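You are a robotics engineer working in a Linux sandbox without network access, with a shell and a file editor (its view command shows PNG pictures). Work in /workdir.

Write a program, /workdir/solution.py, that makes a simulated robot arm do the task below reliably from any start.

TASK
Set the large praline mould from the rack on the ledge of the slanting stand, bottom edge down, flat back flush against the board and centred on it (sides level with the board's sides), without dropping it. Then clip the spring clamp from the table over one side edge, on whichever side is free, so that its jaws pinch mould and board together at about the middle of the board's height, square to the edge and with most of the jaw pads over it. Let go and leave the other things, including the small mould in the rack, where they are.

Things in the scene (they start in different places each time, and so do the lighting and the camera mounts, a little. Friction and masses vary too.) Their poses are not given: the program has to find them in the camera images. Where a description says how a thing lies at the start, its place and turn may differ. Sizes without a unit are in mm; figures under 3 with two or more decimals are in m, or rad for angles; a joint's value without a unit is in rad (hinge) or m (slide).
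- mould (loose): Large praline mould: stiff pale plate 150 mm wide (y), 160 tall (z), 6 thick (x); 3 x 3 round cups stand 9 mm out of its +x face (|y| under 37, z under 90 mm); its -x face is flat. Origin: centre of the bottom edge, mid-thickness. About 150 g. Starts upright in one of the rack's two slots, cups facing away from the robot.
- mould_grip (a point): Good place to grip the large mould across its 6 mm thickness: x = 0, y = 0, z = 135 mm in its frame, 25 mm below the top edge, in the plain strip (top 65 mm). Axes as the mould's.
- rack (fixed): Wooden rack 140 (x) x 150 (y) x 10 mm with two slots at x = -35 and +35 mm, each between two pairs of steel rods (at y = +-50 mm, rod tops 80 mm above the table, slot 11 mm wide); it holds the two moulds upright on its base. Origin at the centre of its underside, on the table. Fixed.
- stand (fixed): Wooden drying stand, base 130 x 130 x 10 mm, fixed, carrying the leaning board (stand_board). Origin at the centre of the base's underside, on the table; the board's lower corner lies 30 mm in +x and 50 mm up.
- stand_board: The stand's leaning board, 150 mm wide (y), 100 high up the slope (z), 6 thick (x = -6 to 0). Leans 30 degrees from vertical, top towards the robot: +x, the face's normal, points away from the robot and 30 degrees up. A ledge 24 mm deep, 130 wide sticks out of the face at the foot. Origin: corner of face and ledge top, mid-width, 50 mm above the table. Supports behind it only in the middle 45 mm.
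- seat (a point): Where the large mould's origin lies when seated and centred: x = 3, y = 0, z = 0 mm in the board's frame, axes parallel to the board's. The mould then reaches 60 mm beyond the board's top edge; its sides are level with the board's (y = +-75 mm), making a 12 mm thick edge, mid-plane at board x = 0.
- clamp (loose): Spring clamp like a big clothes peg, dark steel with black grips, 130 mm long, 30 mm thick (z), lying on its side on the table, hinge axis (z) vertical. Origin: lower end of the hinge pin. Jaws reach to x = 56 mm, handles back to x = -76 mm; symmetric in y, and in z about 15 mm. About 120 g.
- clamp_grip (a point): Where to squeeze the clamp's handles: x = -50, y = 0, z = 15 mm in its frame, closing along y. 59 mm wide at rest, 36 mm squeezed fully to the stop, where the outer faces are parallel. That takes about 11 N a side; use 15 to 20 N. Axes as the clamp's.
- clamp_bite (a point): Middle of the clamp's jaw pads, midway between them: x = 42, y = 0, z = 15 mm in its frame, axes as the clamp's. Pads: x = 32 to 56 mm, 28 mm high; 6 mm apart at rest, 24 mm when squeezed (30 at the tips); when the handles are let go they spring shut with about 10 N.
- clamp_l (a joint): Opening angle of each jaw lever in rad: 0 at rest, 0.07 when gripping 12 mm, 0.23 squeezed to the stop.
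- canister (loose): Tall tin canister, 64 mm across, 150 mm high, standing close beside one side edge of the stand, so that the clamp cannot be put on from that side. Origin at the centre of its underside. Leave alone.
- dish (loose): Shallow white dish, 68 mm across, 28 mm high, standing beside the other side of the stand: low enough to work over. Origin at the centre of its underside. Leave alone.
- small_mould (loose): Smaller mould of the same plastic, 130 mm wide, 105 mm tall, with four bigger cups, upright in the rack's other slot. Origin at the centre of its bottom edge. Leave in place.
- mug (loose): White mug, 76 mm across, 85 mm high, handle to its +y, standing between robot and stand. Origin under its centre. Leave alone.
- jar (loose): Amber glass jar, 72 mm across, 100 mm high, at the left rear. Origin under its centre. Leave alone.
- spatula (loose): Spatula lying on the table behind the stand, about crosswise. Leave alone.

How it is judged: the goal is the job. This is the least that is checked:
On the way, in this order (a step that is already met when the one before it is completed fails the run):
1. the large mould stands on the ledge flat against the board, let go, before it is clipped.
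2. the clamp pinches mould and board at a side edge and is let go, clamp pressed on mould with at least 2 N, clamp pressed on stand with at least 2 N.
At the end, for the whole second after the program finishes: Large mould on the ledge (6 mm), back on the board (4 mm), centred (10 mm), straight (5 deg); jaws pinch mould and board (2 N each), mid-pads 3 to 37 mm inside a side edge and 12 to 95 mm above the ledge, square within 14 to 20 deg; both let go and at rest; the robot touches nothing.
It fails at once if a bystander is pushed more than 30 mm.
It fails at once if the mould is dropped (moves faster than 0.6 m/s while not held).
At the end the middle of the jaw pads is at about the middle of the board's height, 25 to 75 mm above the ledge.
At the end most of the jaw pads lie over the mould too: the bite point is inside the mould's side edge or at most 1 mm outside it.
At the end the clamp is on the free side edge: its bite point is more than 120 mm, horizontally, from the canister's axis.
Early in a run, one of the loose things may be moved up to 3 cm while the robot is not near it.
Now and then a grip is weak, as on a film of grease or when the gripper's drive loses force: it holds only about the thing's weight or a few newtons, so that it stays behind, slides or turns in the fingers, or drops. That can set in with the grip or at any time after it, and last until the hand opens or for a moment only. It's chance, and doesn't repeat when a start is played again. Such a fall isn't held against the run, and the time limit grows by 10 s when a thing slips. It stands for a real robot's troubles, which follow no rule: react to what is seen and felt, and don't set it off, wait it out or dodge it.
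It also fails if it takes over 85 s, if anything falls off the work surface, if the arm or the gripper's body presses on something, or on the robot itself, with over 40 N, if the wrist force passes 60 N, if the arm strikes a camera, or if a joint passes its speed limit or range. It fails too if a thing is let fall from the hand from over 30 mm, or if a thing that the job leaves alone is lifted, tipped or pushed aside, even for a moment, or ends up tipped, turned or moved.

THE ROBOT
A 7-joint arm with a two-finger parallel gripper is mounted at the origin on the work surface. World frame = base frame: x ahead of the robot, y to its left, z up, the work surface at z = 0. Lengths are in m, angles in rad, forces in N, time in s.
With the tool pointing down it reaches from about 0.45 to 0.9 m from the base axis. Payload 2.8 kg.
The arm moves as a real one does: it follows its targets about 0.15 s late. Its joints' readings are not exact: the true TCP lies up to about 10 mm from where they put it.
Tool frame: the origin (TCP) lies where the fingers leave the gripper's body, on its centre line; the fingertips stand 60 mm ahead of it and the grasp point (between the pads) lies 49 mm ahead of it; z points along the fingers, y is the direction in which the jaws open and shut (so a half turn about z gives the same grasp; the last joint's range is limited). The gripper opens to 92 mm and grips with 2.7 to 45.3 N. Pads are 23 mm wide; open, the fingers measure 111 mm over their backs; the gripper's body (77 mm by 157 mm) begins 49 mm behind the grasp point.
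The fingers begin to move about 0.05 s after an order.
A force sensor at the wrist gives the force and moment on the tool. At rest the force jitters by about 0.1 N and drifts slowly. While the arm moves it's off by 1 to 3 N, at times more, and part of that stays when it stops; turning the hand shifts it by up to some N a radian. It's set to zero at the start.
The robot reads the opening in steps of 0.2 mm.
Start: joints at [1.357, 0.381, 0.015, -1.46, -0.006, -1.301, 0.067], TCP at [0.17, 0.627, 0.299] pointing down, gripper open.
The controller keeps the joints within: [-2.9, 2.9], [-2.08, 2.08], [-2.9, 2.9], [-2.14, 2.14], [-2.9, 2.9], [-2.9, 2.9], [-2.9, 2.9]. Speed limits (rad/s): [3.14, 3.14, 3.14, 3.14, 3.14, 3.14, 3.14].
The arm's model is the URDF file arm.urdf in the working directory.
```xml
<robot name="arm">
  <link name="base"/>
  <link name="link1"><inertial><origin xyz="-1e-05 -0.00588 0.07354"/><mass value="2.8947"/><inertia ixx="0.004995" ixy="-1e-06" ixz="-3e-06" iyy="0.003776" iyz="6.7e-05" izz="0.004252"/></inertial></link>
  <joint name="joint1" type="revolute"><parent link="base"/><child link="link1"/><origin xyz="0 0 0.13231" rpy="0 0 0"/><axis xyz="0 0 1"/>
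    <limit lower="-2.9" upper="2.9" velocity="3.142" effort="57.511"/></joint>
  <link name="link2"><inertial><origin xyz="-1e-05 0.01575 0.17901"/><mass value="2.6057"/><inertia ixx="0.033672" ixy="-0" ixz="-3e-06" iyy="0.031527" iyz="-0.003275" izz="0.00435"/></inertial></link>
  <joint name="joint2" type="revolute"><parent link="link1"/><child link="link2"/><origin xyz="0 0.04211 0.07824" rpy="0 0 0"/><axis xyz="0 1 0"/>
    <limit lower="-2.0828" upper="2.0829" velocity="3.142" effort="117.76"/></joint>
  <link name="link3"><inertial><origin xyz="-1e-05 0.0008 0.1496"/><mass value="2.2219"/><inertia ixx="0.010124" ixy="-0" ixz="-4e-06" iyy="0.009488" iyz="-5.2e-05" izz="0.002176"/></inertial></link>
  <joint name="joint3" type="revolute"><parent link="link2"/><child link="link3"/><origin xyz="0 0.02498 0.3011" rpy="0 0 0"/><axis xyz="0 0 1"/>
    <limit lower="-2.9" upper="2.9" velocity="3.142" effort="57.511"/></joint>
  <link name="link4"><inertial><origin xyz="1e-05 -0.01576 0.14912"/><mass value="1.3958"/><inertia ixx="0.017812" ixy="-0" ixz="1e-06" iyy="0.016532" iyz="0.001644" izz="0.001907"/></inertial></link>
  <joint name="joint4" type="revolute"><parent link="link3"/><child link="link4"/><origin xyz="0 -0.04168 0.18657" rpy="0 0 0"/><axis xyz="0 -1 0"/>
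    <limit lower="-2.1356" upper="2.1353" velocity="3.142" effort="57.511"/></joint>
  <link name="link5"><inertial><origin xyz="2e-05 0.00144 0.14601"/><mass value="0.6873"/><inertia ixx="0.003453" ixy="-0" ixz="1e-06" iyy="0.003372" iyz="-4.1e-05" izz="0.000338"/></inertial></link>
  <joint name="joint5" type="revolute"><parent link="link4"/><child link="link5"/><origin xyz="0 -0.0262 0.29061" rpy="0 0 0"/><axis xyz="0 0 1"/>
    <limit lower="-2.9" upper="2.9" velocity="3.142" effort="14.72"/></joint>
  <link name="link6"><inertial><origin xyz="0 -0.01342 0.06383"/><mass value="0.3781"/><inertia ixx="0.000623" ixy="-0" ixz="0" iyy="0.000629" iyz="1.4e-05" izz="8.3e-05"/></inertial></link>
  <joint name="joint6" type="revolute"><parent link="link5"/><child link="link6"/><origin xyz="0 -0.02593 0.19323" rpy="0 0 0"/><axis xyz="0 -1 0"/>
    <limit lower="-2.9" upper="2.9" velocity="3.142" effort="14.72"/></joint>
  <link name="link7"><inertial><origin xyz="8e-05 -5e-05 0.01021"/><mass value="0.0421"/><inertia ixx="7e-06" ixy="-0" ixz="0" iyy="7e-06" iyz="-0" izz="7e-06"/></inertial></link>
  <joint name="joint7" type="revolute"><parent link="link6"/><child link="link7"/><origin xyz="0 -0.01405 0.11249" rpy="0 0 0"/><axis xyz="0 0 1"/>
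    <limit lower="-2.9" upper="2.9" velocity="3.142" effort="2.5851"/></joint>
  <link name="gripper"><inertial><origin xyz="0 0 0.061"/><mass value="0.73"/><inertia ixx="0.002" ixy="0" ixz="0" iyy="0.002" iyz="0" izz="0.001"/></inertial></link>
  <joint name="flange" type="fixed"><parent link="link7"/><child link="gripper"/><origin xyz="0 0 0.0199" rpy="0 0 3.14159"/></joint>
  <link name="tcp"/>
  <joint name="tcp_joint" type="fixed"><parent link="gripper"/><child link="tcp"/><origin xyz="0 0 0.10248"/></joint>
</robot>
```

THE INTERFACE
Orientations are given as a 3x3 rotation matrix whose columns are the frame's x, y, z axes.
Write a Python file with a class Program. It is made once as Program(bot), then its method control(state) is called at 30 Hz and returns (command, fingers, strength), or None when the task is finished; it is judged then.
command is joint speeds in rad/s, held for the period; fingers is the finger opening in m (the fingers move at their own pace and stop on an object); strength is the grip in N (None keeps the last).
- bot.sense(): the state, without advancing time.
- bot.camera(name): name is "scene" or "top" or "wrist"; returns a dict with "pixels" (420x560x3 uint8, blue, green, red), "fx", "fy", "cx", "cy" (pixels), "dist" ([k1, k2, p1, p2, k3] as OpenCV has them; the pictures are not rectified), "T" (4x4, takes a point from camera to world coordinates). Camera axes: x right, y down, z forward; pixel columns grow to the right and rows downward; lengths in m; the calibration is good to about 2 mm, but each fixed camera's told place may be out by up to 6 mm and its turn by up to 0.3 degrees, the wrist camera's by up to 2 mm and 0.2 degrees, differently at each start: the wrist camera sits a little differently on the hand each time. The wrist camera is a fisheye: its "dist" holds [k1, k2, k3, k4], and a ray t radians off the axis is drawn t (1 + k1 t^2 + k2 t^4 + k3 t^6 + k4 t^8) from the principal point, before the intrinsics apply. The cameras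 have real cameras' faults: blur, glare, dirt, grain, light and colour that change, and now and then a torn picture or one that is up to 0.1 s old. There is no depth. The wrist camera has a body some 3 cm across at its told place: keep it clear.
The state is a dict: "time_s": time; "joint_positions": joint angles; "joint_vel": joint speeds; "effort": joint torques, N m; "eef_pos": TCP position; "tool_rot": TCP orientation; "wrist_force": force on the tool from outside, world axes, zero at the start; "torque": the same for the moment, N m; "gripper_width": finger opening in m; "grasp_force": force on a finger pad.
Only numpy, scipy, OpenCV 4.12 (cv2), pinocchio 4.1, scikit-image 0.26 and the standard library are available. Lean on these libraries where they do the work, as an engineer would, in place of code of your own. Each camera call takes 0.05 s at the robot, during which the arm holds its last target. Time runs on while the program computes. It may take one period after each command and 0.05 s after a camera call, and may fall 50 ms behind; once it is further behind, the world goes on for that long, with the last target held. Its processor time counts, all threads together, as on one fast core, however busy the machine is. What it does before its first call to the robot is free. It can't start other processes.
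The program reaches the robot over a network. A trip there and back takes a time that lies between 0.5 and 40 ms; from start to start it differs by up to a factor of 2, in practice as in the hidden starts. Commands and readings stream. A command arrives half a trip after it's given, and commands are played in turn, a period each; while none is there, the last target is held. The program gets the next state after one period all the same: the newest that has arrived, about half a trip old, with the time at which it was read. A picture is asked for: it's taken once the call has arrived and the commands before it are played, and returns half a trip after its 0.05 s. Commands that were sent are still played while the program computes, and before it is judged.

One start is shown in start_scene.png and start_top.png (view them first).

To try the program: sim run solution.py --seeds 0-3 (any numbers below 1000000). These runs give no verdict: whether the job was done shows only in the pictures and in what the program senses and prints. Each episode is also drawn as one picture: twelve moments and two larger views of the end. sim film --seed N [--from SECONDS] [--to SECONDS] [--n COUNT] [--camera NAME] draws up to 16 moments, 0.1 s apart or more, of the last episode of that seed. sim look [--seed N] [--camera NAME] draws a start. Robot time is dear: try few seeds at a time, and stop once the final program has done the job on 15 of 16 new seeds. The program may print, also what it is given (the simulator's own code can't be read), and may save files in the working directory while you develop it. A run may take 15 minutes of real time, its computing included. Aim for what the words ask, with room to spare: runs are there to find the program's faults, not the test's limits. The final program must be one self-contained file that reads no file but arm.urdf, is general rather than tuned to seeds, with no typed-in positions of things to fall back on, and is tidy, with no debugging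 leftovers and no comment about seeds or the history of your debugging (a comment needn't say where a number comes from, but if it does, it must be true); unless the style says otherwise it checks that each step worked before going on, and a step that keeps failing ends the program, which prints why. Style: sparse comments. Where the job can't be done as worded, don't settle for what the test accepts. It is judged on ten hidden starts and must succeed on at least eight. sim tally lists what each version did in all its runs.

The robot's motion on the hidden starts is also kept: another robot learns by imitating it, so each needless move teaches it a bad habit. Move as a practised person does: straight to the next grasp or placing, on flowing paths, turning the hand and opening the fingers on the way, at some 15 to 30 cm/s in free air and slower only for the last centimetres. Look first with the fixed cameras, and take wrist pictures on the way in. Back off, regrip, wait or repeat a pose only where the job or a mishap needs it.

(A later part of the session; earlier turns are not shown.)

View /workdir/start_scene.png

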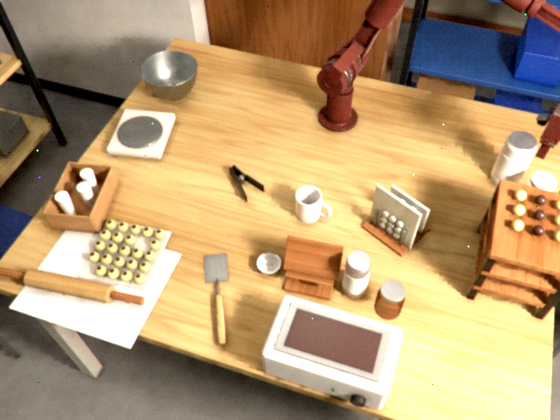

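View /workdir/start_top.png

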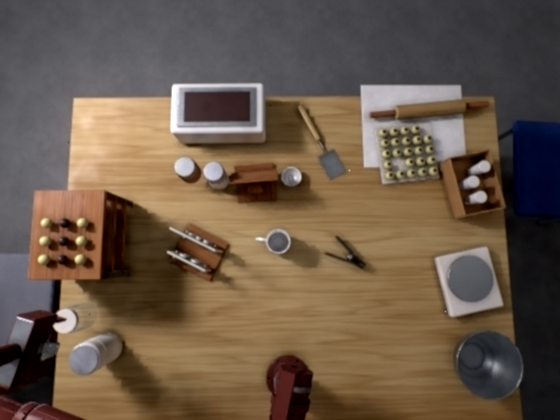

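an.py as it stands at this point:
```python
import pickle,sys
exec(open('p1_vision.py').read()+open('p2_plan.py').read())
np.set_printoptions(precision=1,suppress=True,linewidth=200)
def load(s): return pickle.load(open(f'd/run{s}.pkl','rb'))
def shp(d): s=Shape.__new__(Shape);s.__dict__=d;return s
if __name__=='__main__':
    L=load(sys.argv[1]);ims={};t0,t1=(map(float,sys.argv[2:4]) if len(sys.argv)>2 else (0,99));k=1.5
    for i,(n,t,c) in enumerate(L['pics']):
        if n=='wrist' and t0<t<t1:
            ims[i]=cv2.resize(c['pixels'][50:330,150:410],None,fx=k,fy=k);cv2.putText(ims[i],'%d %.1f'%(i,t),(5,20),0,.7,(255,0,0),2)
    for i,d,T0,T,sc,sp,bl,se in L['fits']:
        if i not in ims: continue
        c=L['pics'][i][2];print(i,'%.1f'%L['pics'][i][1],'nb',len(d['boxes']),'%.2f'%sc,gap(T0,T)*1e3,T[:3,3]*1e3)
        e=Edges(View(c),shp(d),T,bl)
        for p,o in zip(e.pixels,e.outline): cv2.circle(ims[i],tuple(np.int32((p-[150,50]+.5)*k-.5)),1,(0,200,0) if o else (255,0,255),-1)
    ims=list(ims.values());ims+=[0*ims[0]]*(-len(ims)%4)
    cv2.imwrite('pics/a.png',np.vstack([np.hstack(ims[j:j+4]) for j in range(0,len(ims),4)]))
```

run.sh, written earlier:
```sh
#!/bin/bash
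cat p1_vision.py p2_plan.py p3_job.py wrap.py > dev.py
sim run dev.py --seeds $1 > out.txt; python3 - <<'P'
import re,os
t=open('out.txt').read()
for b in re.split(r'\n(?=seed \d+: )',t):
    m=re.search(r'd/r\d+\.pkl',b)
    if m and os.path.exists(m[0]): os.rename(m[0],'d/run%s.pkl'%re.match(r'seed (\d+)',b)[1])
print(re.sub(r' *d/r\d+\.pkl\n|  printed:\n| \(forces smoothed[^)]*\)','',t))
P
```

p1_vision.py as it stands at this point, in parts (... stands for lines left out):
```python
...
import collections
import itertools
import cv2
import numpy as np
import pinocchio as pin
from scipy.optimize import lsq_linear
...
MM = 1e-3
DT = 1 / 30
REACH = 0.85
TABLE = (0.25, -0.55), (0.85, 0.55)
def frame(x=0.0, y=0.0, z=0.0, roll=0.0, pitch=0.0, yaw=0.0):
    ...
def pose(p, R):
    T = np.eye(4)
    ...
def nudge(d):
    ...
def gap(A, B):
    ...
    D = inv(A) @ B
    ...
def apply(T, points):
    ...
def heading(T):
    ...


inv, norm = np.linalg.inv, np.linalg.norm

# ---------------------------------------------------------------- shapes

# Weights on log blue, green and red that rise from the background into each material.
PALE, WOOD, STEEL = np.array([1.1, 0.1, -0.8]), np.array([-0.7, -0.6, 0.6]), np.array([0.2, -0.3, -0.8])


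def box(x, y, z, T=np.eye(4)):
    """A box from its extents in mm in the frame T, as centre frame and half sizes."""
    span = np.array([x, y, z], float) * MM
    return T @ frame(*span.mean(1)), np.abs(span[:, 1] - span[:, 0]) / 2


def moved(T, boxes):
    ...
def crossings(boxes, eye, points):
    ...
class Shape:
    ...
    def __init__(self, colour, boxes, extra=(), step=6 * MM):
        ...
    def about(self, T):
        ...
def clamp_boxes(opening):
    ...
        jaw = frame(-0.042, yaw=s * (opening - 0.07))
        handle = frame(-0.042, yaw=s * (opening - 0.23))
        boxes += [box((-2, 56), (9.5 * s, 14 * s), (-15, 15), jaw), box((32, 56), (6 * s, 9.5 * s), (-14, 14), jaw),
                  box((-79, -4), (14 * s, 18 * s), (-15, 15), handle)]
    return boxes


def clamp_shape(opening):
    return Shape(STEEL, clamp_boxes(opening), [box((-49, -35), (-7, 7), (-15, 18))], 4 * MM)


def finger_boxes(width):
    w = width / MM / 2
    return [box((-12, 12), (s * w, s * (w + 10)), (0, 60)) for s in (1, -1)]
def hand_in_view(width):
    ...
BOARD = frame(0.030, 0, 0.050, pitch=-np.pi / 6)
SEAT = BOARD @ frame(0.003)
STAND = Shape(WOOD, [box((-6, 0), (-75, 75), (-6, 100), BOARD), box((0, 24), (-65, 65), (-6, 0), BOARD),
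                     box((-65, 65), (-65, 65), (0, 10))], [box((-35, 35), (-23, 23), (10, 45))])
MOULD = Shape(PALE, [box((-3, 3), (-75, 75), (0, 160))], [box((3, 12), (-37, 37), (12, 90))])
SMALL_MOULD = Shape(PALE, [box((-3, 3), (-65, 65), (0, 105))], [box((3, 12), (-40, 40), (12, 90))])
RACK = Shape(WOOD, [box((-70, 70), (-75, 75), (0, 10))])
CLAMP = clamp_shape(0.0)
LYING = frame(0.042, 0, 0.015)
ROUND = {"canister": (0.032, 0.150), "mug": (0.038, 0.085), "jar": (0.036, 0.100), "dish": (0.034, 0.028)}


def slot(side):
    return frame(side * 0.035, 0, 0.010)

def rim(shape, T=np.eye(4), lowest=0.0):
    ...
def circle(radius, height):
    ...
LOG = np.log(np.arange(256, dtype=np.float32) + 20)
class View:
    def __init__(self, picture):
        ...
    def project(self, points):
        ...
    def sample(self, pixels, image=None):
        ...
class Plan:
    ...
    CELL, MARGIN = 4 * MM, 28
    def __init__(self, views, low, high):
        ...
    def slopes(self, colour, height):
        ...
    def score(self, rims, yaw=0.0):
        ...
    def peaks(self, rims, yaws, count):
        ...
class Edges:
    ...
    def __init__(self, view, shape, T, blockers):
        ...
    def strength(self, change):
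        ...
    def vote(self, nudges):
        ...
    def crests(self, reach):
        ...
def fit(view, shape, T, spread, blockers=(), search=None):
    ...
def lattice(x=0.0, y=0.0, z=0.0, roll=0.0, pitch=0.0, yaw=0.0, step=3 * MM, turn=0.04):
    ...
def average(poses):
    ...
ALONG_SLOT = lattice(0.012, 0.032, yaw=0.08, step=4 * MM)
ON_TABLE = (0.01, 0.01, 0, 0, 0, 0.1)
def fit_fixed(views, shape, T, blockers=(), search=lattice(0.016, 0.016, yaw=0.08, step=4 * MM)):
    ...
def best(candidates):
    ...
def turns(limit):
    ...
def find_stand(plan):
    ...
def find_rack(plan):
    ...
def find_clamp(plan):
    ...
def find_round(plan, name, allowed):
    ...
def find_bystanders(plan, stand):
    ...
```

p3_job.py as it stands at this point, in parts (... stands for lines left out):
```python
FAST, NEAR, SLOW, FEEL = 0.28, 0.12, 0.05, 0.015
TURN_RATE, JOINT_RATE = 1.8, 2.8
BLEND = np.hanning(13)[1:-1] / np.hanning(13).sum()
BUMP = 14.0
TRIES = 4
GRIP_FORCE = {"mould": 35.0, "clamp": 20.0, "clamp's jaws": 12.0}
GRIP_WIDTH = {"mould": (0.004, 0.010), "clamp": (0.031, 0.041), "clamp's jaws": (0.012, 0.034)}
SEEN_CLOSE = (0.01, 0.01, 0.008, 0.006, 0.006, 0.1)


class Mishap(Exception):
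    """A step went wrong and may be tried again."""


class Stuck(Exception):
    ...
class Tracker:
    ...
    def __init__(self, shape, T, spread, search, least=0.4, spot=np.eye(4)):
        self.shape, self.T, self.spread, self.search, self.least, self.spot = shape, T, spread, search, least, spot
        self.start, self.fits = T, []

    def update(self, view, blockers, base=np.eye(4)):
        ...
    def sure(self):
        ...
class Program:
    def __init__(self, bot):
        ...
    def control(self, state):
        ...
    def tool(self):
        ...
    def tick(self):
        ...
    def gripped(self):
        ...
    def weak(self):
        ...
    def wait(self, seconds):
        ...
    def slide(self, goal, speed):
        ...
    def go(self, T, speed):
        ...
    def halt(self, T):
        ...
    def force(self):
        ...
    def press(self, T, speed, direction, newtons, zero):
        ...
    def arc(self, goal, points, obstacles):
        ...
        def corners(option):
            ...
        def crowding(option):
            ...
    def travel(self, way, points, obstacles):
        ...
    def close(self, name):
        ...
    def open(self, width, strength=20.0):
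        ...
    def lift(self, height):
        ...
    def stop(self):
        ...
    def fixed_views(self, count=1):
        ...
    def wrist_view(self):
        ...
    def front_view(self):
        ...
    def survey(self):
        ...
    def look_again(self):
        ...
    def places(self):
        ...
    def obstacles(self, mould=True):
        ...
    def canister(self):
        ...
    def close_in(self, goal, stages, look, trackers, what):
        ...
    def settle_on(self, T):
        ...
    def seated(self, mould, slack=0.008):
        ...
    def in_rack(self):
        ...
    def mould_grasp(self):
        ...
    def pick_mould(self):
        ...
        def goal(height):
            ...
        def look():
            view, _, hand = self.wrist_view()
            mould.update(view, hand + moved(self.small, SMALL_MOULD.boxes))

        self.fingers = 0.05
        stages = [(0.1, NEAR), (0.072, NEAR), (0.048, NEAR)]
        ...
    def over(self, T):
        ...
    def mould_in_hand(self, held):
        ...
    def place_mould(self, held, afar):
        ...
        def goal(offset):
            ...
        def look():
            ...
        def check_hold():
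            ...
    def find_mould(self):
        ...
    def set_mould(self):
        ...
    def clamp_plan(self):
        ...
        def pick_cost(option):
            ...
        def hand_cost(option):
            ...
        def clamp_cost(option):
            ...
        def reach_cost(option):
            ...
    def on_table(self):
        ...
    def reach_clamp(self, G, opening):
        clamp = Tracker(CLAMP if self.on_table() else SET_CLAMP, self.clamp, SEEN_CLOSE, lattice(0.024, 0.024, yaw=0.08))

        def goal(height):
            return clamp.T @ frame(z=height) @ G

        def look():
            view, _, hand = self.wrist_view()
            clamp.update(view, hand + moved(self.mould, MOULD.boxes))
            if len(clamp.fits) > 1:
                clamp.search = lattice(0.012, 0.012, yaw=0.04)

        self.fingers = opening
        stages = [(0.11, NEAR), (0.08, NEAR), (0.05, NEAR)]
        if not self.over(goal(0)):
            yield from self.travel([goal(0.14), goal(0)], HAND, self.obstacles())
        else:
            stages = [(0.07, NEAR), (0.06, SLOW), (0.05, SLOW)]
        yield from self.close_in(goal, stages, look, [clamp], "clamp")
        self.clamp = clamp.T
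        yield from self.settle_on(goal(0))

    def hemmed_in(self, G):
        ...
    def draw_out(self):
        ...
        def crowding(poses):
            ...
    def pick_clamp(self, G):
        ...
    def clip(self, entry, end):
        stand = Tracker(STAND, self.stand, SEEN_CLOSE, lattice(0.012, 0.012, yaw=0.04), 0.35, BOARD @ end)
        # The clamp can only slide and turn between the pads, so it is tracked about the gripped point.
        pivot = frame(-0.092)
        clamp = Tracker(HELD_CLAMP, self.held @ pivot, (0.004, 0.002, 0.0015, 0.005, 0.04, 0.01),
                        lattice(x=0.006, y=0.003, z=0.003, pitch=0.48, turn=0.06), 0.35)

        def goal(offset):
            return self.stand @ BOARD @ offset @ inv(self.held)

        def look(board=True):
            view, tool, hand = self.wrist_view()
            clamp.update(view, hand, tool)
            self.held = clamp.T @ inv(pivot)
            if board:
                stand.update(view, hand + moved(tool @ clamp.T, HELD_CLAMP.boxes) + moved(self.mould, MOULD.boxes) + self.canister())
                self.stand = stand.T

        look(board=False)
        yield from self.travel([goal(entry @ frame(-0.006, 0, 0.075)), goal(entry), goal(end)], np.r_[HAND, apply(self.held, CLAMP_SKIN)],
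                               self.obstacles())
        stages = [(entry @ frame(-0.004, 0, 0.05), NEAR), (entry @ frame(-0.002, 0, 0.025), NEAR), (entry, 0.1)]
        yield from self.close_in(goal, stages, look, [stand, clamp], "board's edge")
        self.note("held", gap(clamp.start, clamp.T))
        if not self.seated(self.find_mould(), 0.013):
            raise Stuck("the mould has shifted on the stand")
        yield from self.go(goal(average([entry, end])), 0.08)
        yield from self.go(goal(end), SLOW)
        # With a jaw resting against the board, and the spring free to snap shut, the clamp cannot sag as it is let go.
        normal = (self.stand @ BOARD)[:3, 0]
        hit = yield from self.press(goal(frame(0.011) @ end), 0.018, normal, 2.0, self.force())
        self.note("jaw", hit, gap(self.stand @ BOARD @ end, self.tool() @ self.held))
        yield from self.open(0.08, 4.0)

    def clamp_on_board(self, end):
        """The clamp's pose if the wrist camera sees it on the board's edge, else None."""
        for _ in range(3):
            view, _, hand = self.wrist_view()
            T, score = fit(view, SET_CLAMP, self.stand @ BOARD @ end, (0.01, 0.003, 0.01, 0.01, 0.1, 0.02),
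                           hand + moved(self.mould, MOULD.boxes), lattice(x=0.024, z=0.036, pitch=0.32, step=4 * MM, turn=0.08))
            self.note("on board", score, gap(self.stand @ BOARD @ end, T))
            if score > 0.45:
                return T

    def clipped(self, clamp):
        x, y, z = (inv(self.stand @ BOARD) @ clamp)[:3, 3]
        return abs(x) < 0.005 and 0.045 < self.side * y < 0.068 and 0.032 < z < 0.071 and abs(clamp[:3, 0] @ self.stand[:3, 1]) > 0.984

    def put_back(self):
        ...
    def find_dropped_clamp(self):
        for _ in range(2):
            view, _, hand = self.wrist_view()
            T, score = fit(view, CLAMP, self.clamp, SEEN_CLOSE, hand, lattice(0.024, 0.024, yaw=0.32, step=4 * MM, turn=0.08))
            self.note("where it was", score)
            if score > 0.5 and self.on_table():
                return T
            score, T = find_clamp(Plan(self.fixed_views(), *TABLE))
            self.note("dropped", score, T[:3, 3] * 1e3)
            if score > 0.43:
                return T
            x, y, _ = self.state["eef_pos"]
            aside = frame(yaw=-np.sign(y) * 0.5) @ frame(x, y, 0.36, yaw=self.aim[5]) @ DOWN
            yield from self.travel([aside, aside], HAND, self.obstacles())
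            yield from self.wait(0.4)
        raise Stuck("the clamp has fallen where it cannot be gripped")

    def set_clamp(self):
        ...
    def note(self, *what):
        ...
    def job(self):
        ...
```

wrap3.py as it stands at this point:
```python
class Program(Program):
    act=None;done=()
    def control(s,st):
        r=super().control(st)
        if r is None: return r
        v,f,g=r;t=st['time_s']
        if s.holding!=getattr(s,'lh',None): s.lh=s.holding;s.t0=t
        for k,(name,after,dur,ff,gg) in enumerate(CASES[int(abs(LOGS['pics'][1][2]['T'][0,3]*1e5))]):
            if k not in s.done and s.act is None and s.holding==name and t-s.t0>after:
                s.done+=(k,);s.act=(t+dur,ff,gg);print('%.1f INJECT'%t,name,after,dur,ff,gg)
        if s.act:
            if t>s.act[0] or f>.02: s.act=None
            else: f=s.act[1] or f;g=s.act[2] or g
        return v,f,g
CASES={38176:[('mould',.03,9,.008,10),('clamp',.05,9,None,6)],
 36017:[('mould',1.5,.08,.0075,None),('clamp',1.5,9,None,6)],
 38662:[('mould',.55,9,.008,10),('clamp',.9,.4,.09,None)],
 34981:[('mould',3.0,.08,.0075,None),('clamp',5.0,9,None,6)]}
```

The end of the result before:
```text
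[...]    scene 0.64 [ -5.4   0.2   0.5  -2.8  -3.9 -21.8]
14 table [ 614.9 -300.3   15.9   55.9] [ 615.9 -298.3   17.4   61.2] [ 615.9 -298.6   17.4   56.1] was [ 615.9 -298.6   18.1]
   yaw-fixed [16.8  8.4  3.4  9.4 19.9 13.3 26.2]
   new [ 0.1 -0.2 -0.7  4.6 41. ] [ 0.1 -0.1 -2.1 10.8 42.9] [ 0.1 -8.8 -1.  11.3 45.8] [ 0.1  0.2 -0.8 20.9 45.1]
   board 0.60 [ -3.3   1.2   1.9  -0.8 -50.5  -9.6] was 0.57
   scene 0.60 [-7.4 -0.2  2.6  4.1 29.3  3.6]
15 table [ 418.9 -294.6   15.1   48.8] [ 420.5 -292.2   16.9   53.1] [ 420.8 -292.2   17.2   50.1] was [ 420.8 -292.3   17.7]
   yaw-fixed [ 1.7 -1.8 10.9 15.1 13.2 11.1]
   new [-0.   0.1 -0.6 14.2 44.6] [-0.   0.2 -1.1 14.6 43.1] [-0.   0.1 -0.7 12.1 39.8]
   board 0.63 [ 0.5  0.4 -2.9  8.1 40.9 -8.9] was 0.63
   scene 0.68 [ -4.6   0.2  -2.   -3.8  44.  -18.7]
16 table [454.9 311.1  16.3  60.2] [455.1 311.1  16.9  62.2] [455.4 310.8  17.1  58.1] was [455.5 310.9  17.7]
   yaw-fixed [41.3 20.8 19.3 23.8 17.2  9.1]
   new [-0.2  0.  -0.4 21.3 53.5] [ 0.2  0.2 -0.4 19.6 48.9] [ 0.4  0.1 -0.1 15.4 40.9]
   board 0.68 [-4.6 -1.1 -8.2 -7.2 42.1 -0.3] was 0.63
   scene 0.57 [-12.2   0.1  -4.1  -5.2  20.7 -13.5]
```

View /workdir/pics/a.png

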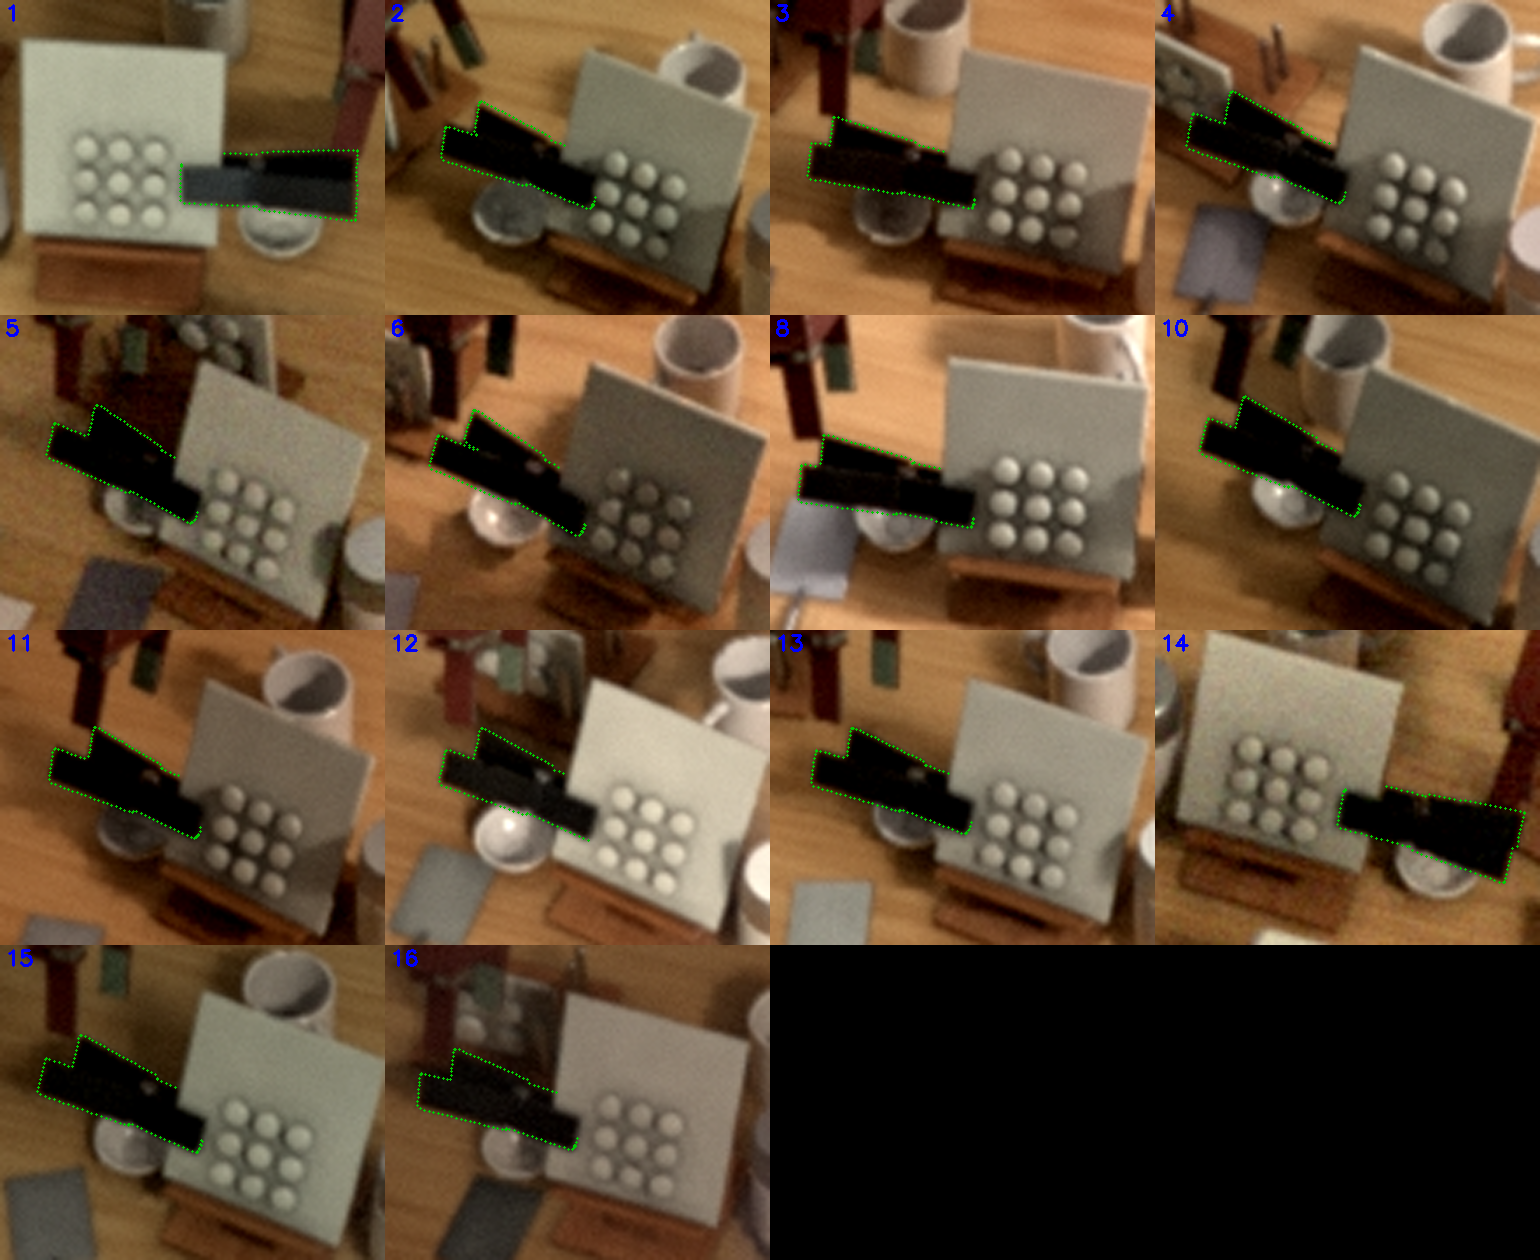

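```bash
cd /workdir; export OMP_NUM_THREADS=1; cat > rp3.py <<'E'
from an import *
cases=[]
sp=(0.01,0.01,.003,.006,.006,.1)
for s in [1,2,3,4,5,6,7,8,10,11,12,13,14,15,16]:
    L=load(s);F=L['fits']
    tb=[f for f in F if len(f[1]['boxes'])==7 and f[5][0]==0.01 and f[5][1]==0.01][:17 if s==4 else 4 if s==2 else 3]
    truth=levelled(tb[-1][3],.016) if s!=4 else None
    if s==4:
        truth=levelled(tb[0][3],.016)@frame(-.005)
        f=tb[0];truth=fit(View(L['pics'][f[0]][2]),CLAMP,truth,sp,f[6])[0];print(truth[:3,3])
    cases+=[(s,View(L['pics'][f[0]][2]),f[6],truth) for f in tb]
rng=np.random.default_rng(0)
for col in ([.2,-.3,-.8],[.5,-.2,-.9],[.7,-.1,-1.],[.9,-.1,-1.1],[1.1,0,-1.3]):
    sh=clamp_shape(0);sh.colour=np.array(col);E=[]
    for s,v,bl,T in cases:
        for k in range(3):
            P,sc=fit(v,sh,T@nudge(rng.uniform(-1,1,6)*[.012,.012,0,0,0,.05]),sp,bl,lattice(.024,.024,yaw=.08))
            E.append((s,*gap(T,P)[:3]*1e3,sc))
    E=np.array(E);a=E[:,0]==4;bad=np.hypot(E[:,1],E[:,2])>5
    print(col,'bad seed4 %.2f other %.2f'%(bad[a].mean(),bad[~a].mean()),'scores',np.percentile(E[~a,4],[0,10,50])*100,'s4',np.percentile(E[a,4],[0,50])*100,'bias',np.median(E[~a,1:4],0),np.unique(E[bad,0]),E[a,1][::3])
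E
python3 rp3.py
```

```text
[0.6 0.2 0. ]
[0.2, -0.3, -0.8] bad seed4 0.71 other 0.02 scores [37.4 43.4 52.5] s4 [31.4 39.8] bias [-0.   0.   0.5] [4. 5.] [ 0.5  6.5 11.5 12.6 14.9  0.4 13.7 13.5 14.7 15.3 -0.2 -0.1 16.7  8.9 -0.1 12.8 14.9]
[0.5, -0.2, -0.9] bad seed4 0.12 other 0.02 scores [39.6 47.2 55. ] s4 [34.1 49.7] bias [-0.   0.   0.6] [4. 5.] [ 1.  -0.9 -0.7 -0.7 -0.7 -0.3 -0.4 -0.1 13.6 14.7  0.   0.1 -0.3 -0.7 -0.9  0.  -6. ]
[0.7, -0.1, -1.0] bad seed4 0.10 other 0.02 scores [40.2 50.6 56.3] s4 [42.2 57. ] bias [-0.1 -0.2  0.5] [4. 5.] [-0.8 -1.4 -1.  -0.6 -0.6 -0.5 -0.5 -0.5 -6.3  0.1 -0.   0.1 -7.7 -0.7 -0.8 -0.5  0.3]
[0.9, -0.1, -1.1] bad seed4 0.18 other 0.02 scores [39.1 52.  58.6] s4 [45.3 59.7] bias [-0.1 -0.2  0.5] [4. 5.] [-1.4 -2.  -1.4 -1.1 -0.6 -0.7 -5.8 -0.9  0.2  0.5 -7.7 -7.4  0.5 -0.8 -0.9 -0.9  0.2]
[1.1, 0, -1.3] bad seed4 0.25 other 0.02 scores [38.2 53.1 60.6] s4 [49.5 61.9] bias [-0.2 -0.4  0.8] [4. 5.] [-1.5 -2.5 -1.9 -1.7 -1.  -1.3 -6.  -1.6 -6.4  0.7  0.   0.8 -7.4 -1.5 -1.2 -1.5 -5.8]
```

```bash
cd /workdir; export OMP_NUM_THREADS=1; cat tv.py | head -30; cat > rp4.py <<'E'
from an import *
R=pickle.load(open('d/res0.pk','rb'))
plans={}
def views(d):
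    o=[]
    for n in('top','scene'):
        ps=d[n] if isinstance(d[n],list) else [d[n]]
        o.append(View(dict(ps[0],pixels=np.sort([p['pixels'] for p in ps],axis=0)[len(ps)//2])))
    return o
for col in ([.2,-.3,-.8],[.45,-.2,-.9],[.65,-.15,-1.]):
    STEEL=np.array(col);CLAMP=clamp_shape(0);o=[]
    for s in R:
        plan=plans.setdefault(s,None) or Plan(views(pickle.load(open(f'd/s{s}.pkl','rb'))),*TABLE)
        peaks = plan.peaks([rim(Shape(STEEL, CLAMP.boxes[:6], step=9 * MM), LYING)], turns(180)[1:], 6)
        fits = [(score, *fit_fixed(plan.views, CLAMP, T @ LYING)) for score, T in peaks]
        ok=[norm(T[:2,3]-R[s]['clamp'][:2,3])<.012 for a,b,T in fits];sc=[.7*b+.3*a for a,b,T in fits]
        o.append((s,max([x for x,k in zip(sc,ok) if k],default=0),max(x for x,k in zip(sc,ok) if not k)))
    o=np.array(o);m=o[:,1]-o[:,2];print(col,'true',np.sort(o[:,1])[:5]*100,'false',np.sort(o[:,2])[-4:]*100,'margin',np.sort(m)[:6]*100,o[np.argsort(m)[:6],0])
    h=[];b=[]
    for s in [1,2,3,4,5,6,8,10,11,12,13,14,15,16]:
        L=load(s)
        for f in L['fits']:
            if len(f[1]['boxes'])==7 and f[5][0]==.004:
                sh=shp(dict(f[1],colour=STEEL));T,sc=fit(View(L['pics'][f[0]][2]),sh,f[2],f[5],f[6],f[7]);h.append(np.r_[sc*100,np.abs(gap(f[3]@frame(.092),T@frame(.092))[:3])*1e3])
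    print('  held',np.percentile(h,[0,10,50,95,100],axis=0).T)
E
python3 rp4.py
```

```text
import pickle,sys,time,glob
exec(open('p1_vision.py').read())
np.set_printoptions(precision=3,suppress=True,linewidth=160)
def draw(im,v,shape,T,k,off,col=(0,255,0),bl=()):
    e=Edges(v,shape,T,bl)
    for p,o in zip(e.pixels,e.outline): cv2.circle(im,tuple(np.int32((p-off+.5)*k-.5)),int(k>1.5),col if o else (255,0,255),-1)
if __name__=='__main__':
  ims=[];RES={}
  for i in range(int(sys.argv[1]),int(sys.argv[2])):
    if not glob.glob(f'd/s{i}.pkl'): continue
    d=pickle.load(open(f'd/s{i}.pkl','rb'));t=[time.process_time()]
    V=[View(d['top']),View(d['scene'])];pl=Plan(V,(.25,-.55),(.85,.55))
    s=find_stand(pl);t+=[time.process_time()];r=find_rack(pl);t+=[time.process_time()];c=find_clamp(pl);t+=[time.process_time()]
    sd=find_bystanders(pl,s[1]);pp=sd[2];sd=(*sd[:2],pp['canister'],pp['dish']);mug=(0,pp['mug']);jar=(0,pp['jar']);t+=[time.process_time()]
    f=lambda T:np.r_[T[:2,3],heading(T)]
    print(i,'st %.2f'%s[0],f(s[1]),'rk %.2f'%r[0],f(r[1]),'cl %.2f'%c[0],f(c[1]),'side %.2f %d'%sd[:2],apply(inv(s[1]),np.r_[sd[2],0])[:2],gap(r[1],r[2])[:2])
    RES[i]=dict(stand=s[1],rack=r[1],mould=r[2],small=r[3],clamp=c[1],side=sd[1],canister=sd[2],dish=sd[3],mug=mug[1],jar=jar[1])
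    b=(120,130,440,310);k=1.0;v=V[0]
    im=cv2.resize(d['top']['pixels'][b[1]:b[3],b[0]:b[2]],None,fx=k,fy=k)
    for sh,T in((STAND,s[1]),(RACK,r[1]),(MOULD,r[2]),(SMALL_MOULD,r[3]),(CLAMP,c[1])): draw(im,v,sh,T,k,b[:2])
    for n,xy,col in(('canister',sd[2],(0,0,255)),('dish',sd[3],(255,0,0)),('mug',mug[1],(0,255,255)),('jar',jar[1],(255,255,0))):
        for p in v.project(circle(*ROUND[n])[1]+np.r_[xy,0]): cv2.circle(im,tuple(np.int32((p-b[:2])*k)),0,col,-1)
    cv2.putText(im,str(i),(5,25),0,1,(0,255,0),2);ims.append(im)
  ims+=[0*ims[0]]*(-len(ims)%6)
  cv2.imwrite('pics/a.png',np.vstack([np.hstack(ims[k:k+6]) for k in range(0,len(ims),6)]))
  pickle.dump(RES,open('d/res%s.pk'%sys.argv[1],'wb'))
[0.2, -0.3, -0.8] true [40.3 46.6 48.  49.2 49.2] false [38.8 39.1 40.3 42.5] margin [ 4.5  9.1  9.2 11.4 11.6 12.8] [ 0.  5. 33. 20.  3.  2.]
  held [[28.8 44.  54.4 61.7 64. ]
 [ 0.   0.   0.   0.   0. ]
 [ 0.   0.   0.   0.   0. ]
 [ 0.   0.   0.   0.   0. ]]
[0.45, -0.2, -0.9] true [39.3 46.  48.  48.4 48.8] false [37.7 37.7 37.7 41.7] margin [ 2.   8.8 10.3 11.4 12.3 12.9] [ 0.  5. 20.  3. 33. 11.]
  held [[28.7 45.6 55.3 63.  64.3]
 [ 0.   0.   0.1  0.8  5.1]
 [ 0.   0.   0.   0.4  0.6]
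 [ 0.   0.   0.2  2.4 19.1]]
[0.65, -0.15, -1.0] true [38.6 45.2 47.6 47.8 47.9] false [37.7 37.8 38.5 40. ] margin [ 2.6  8.8 10.1 10.7 12.  12.1] [ 0.  5. 20.  3. 13.  2.]
  held [[29.1 45.2 55.1 62.7 64. ]
 [ 0.   0.   0.2  1.1  2.4]
 [ 0.   0.   0.1  0.6  1.6]
 [ 0.   0.1  0.3  4.4 20. ]]
```

```bash
cd /workdir; export OMP_NUM_THREADS=1; python3 - <<'E'
def edit(fn,pairs):
    s=open(fn).read()
    for a,b in pairs:
        assert s.count(a)==1,(a,s.count(a))
        s=s.replace(a,b)
    open(fn,'w').write(s)
edit('p1_vision.py',[('''np.array([0.2, -0.3, -0.8])
''','''np.array([0.2, -0.3, -0.8])
STEEL_CLOSE = np.array([0.65, -0.15, -1.0])  # more hue than brightness: from close up, shadows have sharp edges too
'''),
('''def clamp_shape(opening):
    return Shape(STEEL,''','''def clamp_shape(opening, colour=STEEL):
    return Shape(colour,'''),
('CLAMP = clamp_shape(0.0)\n','CLAMP, CLAMP_CLOSE = clamp_shape(0.0), clamp_shape(0.0, STEEL_CLOSE)\n')])
edit('p3_job.py',[
('SEEN_CLOSE = (0.01, 0.01, 0.008, 0.006, 0.006, 0.1)','SEEN_CLOSE = (0.01, 0.01, 0.008, 0.006, 0.006, 0.1)\nLYING_CLOSE = (0.01, 0.01, 0.003, 0.006, 0.006, 0.1)'),
('''        clamp = Tracker(CLAMP if self.on_table() else SET_CLAMP, self.clamp, SEEN_CLOSE, lattice(0.024, 0.024, yaw=0.08))
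''','''        shape, spread = (CLAMP_CLOSE, LYING_CLOSE) if self.on_table() else (SET_CLAMP, SEEN_CLOSE)
        clamp = Tracker(shape, self.clamp, spread, lattice(0.024, 0.024, yaw=0.08))
'''),
('''            view, _, hand = self.wrist_view()
            clamp.update(view, hand + moved(self.mould, MOULD.boxes))
''','''            view, _, hand = self.wrist_view()
            if self.on_table():
                clamp.T = levelled(clamp.T, LYING[2, 3])
            clamp.update(view, hand + moved(self.mould, MOULD.boxes))
'''),
('''        stand = Tracker(STAND, self.stand, SEEN_CLOSE, lattice(0.012, 0.012, yaw=0.04), 0.35, BOARD @ end)''',
'''        stand = Tracker(STAND, self.stand, (0.01, 0.01, 0.005, 0.006, 0.006, 0.015), lattice(0.012, 0.012), 0.35, BOARD @ end)'''),
('fit(view, CLAMP, self.clamp, SEEN_CLOSE, hand,','fit(view, CLAMP_CLOSE, self.clamp, LYING_CLOSE, hand,'),
('''        """The clamp's pose if the wrist camera sees it on the board's edge, else None."""
        for _ in range(3):
            view, _, hand = self.wrist_view()
            T, score = fit(view, SET_CLAMP, self.stand @ BOARD @ end, (0.01, 0.003, 0.01, 0.01, 0.1, 0.02),
                           hand + moved(self.mould, MOULD.boxes), lattice(x=0.024, z=0.036, pitch=0.32, step=4 * MM, turn=0.08))
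            self.note("on board", score, gap(self.stand @ BOARD @ end, T))
            if score > 0.45:
                return T
''','''        """The clamp's pose if it is seen on the board's edge, else None."""
        seat, wanted = self.stand @ SEAT, self.stand @ BOARD @ end
        search = lattice(x=0.024, z=0.036, pitch=0.32, step=4 * MM, turn=0.08)
        for _ in range(2):
            view, tool = self.front_view()
            hand = moved(tool, hand_in_view(self.state["gripper_width"]))
            T, score = fit(view, SET_CLAMP, wanted, (0.01, 0.001, 0.01, 0.01, 0.1, 0.02), hand + moved(seat, MOULD.boxes), search)
            mould, clear = fit(view, MOULD, seat, (0, 0.01, 0.005, 0, 0, 0), hand + self.canister() + moved(T, SET_CLAMP.boxes),
                               lattice(y=0.015, z=0.006))
            self.note("on board front", score, clear, gap(wanted, seat @ inv(mould) @ T))
            if score > 0.45 and clear > 0.4:
                return seat @ inv(mould) @ T
            view, _, hand = self.wrist_view()
            T, score = fit(view, SET_CLAMP, wanted, (0.01, 0.004, 0.01, 0.01, 0.1, 0.04), hand + moved(seat, MOULD.boxes), search)
            self.note("on board wrist", score, gap(wanted, T))
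            if score > 0.45:
                return T
'''),
('return abs(x) < 0.005 and 0.045 < self.side * y < 0.068 and 0.032 < z < 0.071 and abs(clamp[:3, 0] @ self.stand[:3, 1]) > 0.984',
 '''square = abs(clamp[:3, 0] @ self.stand[:3, 1]) > np.cos(0.2)
        return square and abs(x) < 0.005 and 0.043 < self.side * y < 0.069 and 0.030 < z < 0.072'''),
('self.start, self.fits = T, []','self.start, self.fits = T, []'),
])
E
cat > wrap4.py <<'E'
class Program(Program):
    act=None;done=()
    def control(s,st):
        r=super().control(st)
        if r is None: return r
        v,f,g=r;t=st['time_s']
        key=s.holding or ('closing' if f==0 and g==20 else None)
        if key!=getattr(s,'lh',None): s.lh=key;s.t0=t
        for k,(name,after,dur,ff,gg) in enumerate(CASES.get(int(abs(LOGS['pics'][1][2]['T'][0,3]*1e5)),[])):
            if k not in s.done and s.act is None and key==name and t-s.t0>after:
                s.done+=(k,);s.act=(t+dur,ff,gg);print('%.1f INJECT'%t,name,after,dur,ff,gg)
        if s.act:
            if t>s.act[0] or f>.02: s.act=None
            else: f=s.act[1] or f;g=s.act[2] or g
        return v,f,g
CASES={35677:[('closing',0,99,None,5)],36940:[('clamp',2.0,99,None,8)],38410:[('clamp',4.2,99,None,8)]}
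E
./run.sh 4,11,12,13 wrap4.py
```

```text
seed 4: ran (43.28 s, 1.21 s of it while the program computed)
  peaks: {'wrist_N': 22.48, 'joint_speed': 0.6}
    0.0 survey 0.549 0.666 0.463 0.6027146
    0.0 mould grasp [ 0. -0. -1.] 0.064 0.095
    0.0 travel 1 0.275
    7.5 travel 1 0.059
    9.1 unsure stand
    9.7 in hand 0.726 [  0.    6.1   3.7 -12.3  -0.   -0. ]
    10.9 board True [ 1.6  0.5 11.2  1.3 -3.1  3.8]
    12.0 ledge [ 1.7  1.   0.3  1.6 -2.3  3.9] [-0.3  0.1  3.1]
    12.2 on stand 0.723 [ 0.   7.2  5.9 -0.4  0.  -0. ]
    12.2 small 0.772 [-0.1 -1.9  0.  -0.  -0.  35.1] [ 8.9 14. ]
    12.2 again 0.654 [11.7 15.3 -0.  -0.  -0.  -3.3]
    12.2 plan 8.04 [-0.082, 0.0, 0.006, 0.0, 0.0] 0.052 0.187 0.0
    12.9 travel 1 0.131
    18.1 plan 0.943 [-0.092, 0.0, 0.007, 0.0, 0.1] 0.052 0.187 0.0
    18.1 travel 1 0.396
    21.3 travel 1 0.109
    24.4 held [  1.3  -0.1  -0.8  -4.5 -27.7  10.2]
    24.4 on stand 0.697 [-0.   6.   5.6 -5.7  0.  -0. ]
    27.4 jaw True [-0.  -5.9 -0.3  2.2 -0.2  4.8]
    28.4 on board front 0.64 0.704 [-23.9   0.1 -19.   -0.9 191.6  -9.8]
    Trying again: the clamp does not sit well on the edge
    31.7 travel 1 0.128
    33.3 unsure board's edge
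    33.5 held [-2.4 -0.4 -1.7  2.8 58.1  8.7]
    33.5 on stand 0.698 [-0.   6.1  5.7 -4.6  0.  -0. ]
    36.4 jaw True [ 0.3 -3.8 -0.1  1.2 -0.9  2.1]
    37.4 on board front 0.678 0.691 [-12.3   0.1  -2.9  -2.3   0.5 -14.5]
    Trying again: the clamp does not sit well on the edge
    40.5 travel 1 0.092
    Trying again: the hand met something
    Trying again: the hand met something
    Stopped: the hand met something
seed 11: ran (25.28 s, 1.08 s of it while the program computed)
  peaks: {'wrist_N': 15.21, 'joint_speed': 0.59}
    0.0 survey 0.668 0.576 0.388 0.49699777
    0.0 mould grasp [-0.  -0.2 -1. ] 0.025 0.065
    0.0 travel 2 0.1
    5.8 travel 1 0.051
    8.6 in hand 0.795 [-0.   1.3  8.4 -8.2 -0.   0. ]
    9.8 board True [ 2.5  3.2 11.4  3.1 -2.4  5. ]
    11.2 ledge [ 2.8  3.3 -4.1  2.8 -1.9  5.1] [-0.3  0.6  3.2]
    11.3 on stand 0.763 [-0.   3.1  2.3 -0.7  0.   0. ]
    11.3 small 0.57 [ 0.1  0.3 -0.  -0.   0.  -5.9] [ 2.7 11.2]
    11.3 again 0.528 [ 7.7 26.1 -0.   0.  -0.  -2.3]
    11.3 plan 3.507 [-0.082, 0.0, 0.006, 0.0, 0.0] 0.052 0.082 0.06
    12.0 travel 1 0.052
    15.9 INJECT closing 0 99 None 5
    Trying again: the grip on the clamp failed
    17.3 where it was 0.553
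    17.3 plan 2.299 [-0.082, 0.0, 0.006, 0.0, 0.0] 0.052 0.082 0.06
    19.7 travel 1 0.076
    21.2 held [  0.4  -0.8  -2.9 -16.7 -50.1   6.2]
    21.2 on stand 0.735 [ 0.   1.8  3.1 -4.7 -0.  -0. ]
    22.9 jaw True [ 0.5 -4.6  0.   3.6 -0.7  2.3]
    23.8 on board front 0.596 0.728 [-5.5 -0.1 -7.2 -4.  54.7 -7.2]
    23.8 on stand 0.702 [-0.   2.2  3.1 -3.2 -0.  -0. ]
    Done: the mould is clipped to the board.
seed 12: ran (33.14 s, 0.92 s of it while the program computed)
  peaks: {'wrist_N': 15.88, 'joint_speed': 0.37}
    0.0 survey 0.493 0.714 0.496 0.5146593
    0.0 mould grasp [ 0. -0. -1.] 0.042 0.077
    0.0 travel 1 0.097
    7.1 travel 1 0.059
    9.1 in hand 0.691 [ 0.   4.2 -7.   0.5 -0.   0. ]
    10.7 board False [-0.7  1.8  8.8  2.5 -5.5  5.6]
    11.0 ledge [-0.6  2.7  8.5  3.5 -6.4  5.6] [-5.2  0.3 10.1]
    11.2 on stand 0.767 [  0.    3.2  -0.8 -22.3  -0.   -0. ]
    11.2 small 0.658 [-0.2 -1.7  0.  -0.   0.   0. ] [8.9 9.4]
    11.2 again 0.612 [ 1.9 16.9 -0.  -0.  -0.   4.2]
    11.2 plan 0.0 [-0.092, 0.0, 0.002, 0.0, 0.2] 0.052 0.082 0.0
    11.8 travel 1 0.05
    15.8 travel 1 0.129
    17.4 INJECT clamp 2.0 99 None 8
    19.9 unsure board's edge
    20.1 unsure board's edge
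    20.4 unsure board's edge
    20.6 unsure board's edge
    20.9 unsure board's edge
    Trying again: the wrist camera could not make out the board's edge
    22.3 travel 1 0.107
    23.4 unsure board's edge
    23.7 unsure board's edge
    23.9 unsure board's edge
    24.1 unsure board's edge
    24.4 unsure board's edge
    Trying again: the wrist camera could not make out the board's edge
    25.8 travel 1 0.103
    26.9 unsure board's edge
    27.2 unsure board's edge
    27.4 unsure board's edge
    27.6 unsure board's edge
    27.9 unsure board's edge
    Trying again: the wrist camera could not make out the board's edge
    29.3 travel 1 0.095
    30.4 unsure board's edge
    30.7 unsure board's edge
    30.9 unsure board's edge
    31.1 unsure board's edge
    31.4 unsure board's edge
    Trying again: the wrist camera could not make out the board's edge
    Stopped: the wrist camera could not make out the board's edge
seed 13: ran (34.71 s, 1.28 s of it while the program computed)
  peaks: {'wrist_N': 8.75, 'joint_speed': 0.61}
    0.0 survey 0.662 0.695 0.466 0.5081308
    0.0 mould grasp [ 0. -0. -1.] 0.054 0.087
    0.0 travel 1 0.187
    7.8 travel 1 0.059
    10.0 unsure stand
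    10.5 in hand 0.79 [ 0.  -0.2 -1.2  5.2 -0.   0. ]
    12.0 board True [-2.   0.8  8.6  1.3 -2.3  0.8]
    12.7 ledge [-2.1  1.4  1.9  1.7 -1.5  0.9] [0.3 0.4 1.1]
    12.9 on stand 0.777 [-0.   1.9  1.2  2.4 -0.   0. ]
    12.9 small 0.711 [-0.5 -0.4  0.  -0.  -0.  27.6] [5.6 6.4]
    12.9 again 0.564 [ 21.2 -18.2  -0.   -0.    0.   -9.4]
    12.9 plan 0.0 [-0.092, 0.0, 0.002, 0.0, 0.2] 0.052 0.082 0.0
    13.6 travel 1 0.054
    17.8 travel 1 0.172
    21.5 INJECT clamp 4.2 99 None 8
    22.2 held [  1.7  -1.2   4.6 -13.2 313.4  44.5]
    22.2 on stand 0.804 [ 0.   1.7  2.3  1.4 -0.   0. ]
    24.2 jaw False [  0.2 -10.8  -0.   -0.2   0.   -0.4]
    Trying again: the clamp does not sit well on the edge
    25.1 where it was 0.086
    25.1 dropped 0.4391662 [ 660.5 -150.    15. ]
    25.1 plan 0.163 [-0.102, 0.0, 0.002, 0.0, 0.2] 0.052 0.082 0.0
    25.1 travel 1 0.318
    29.0 travel 1 0.151
    30.5 held [  0.4  -1.7   1.   -9.5 -76.    3.2]
    30.5 on stand 0.806 [ 0.   1.7  2.4  1.8 -0.   0. ]
    32.3 jaw True [ 2.4 -5.6 -0.4  3.3 -3.2  5. ]
    33.2 on board front 0.643 0.788 [ -8.3   0.2  -9.8  -3.3  54.  -18.1]
    33.2 on stand 0.769 [ 0.   2.1  2.2  4.6 -0.   0. ]
    Done: the mould is clipped to the board.
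seed 4 drawn, picture: /workdir/pics/film_81_4.png
seed 11 drawn, picture: /workdir/pics/film_81_11.png
seed 12 drawn, picture: /workdir/pics/film_81_12.png
seed 13 drawn, picture: /workdir/pics/film_81_13.png
4 run
```

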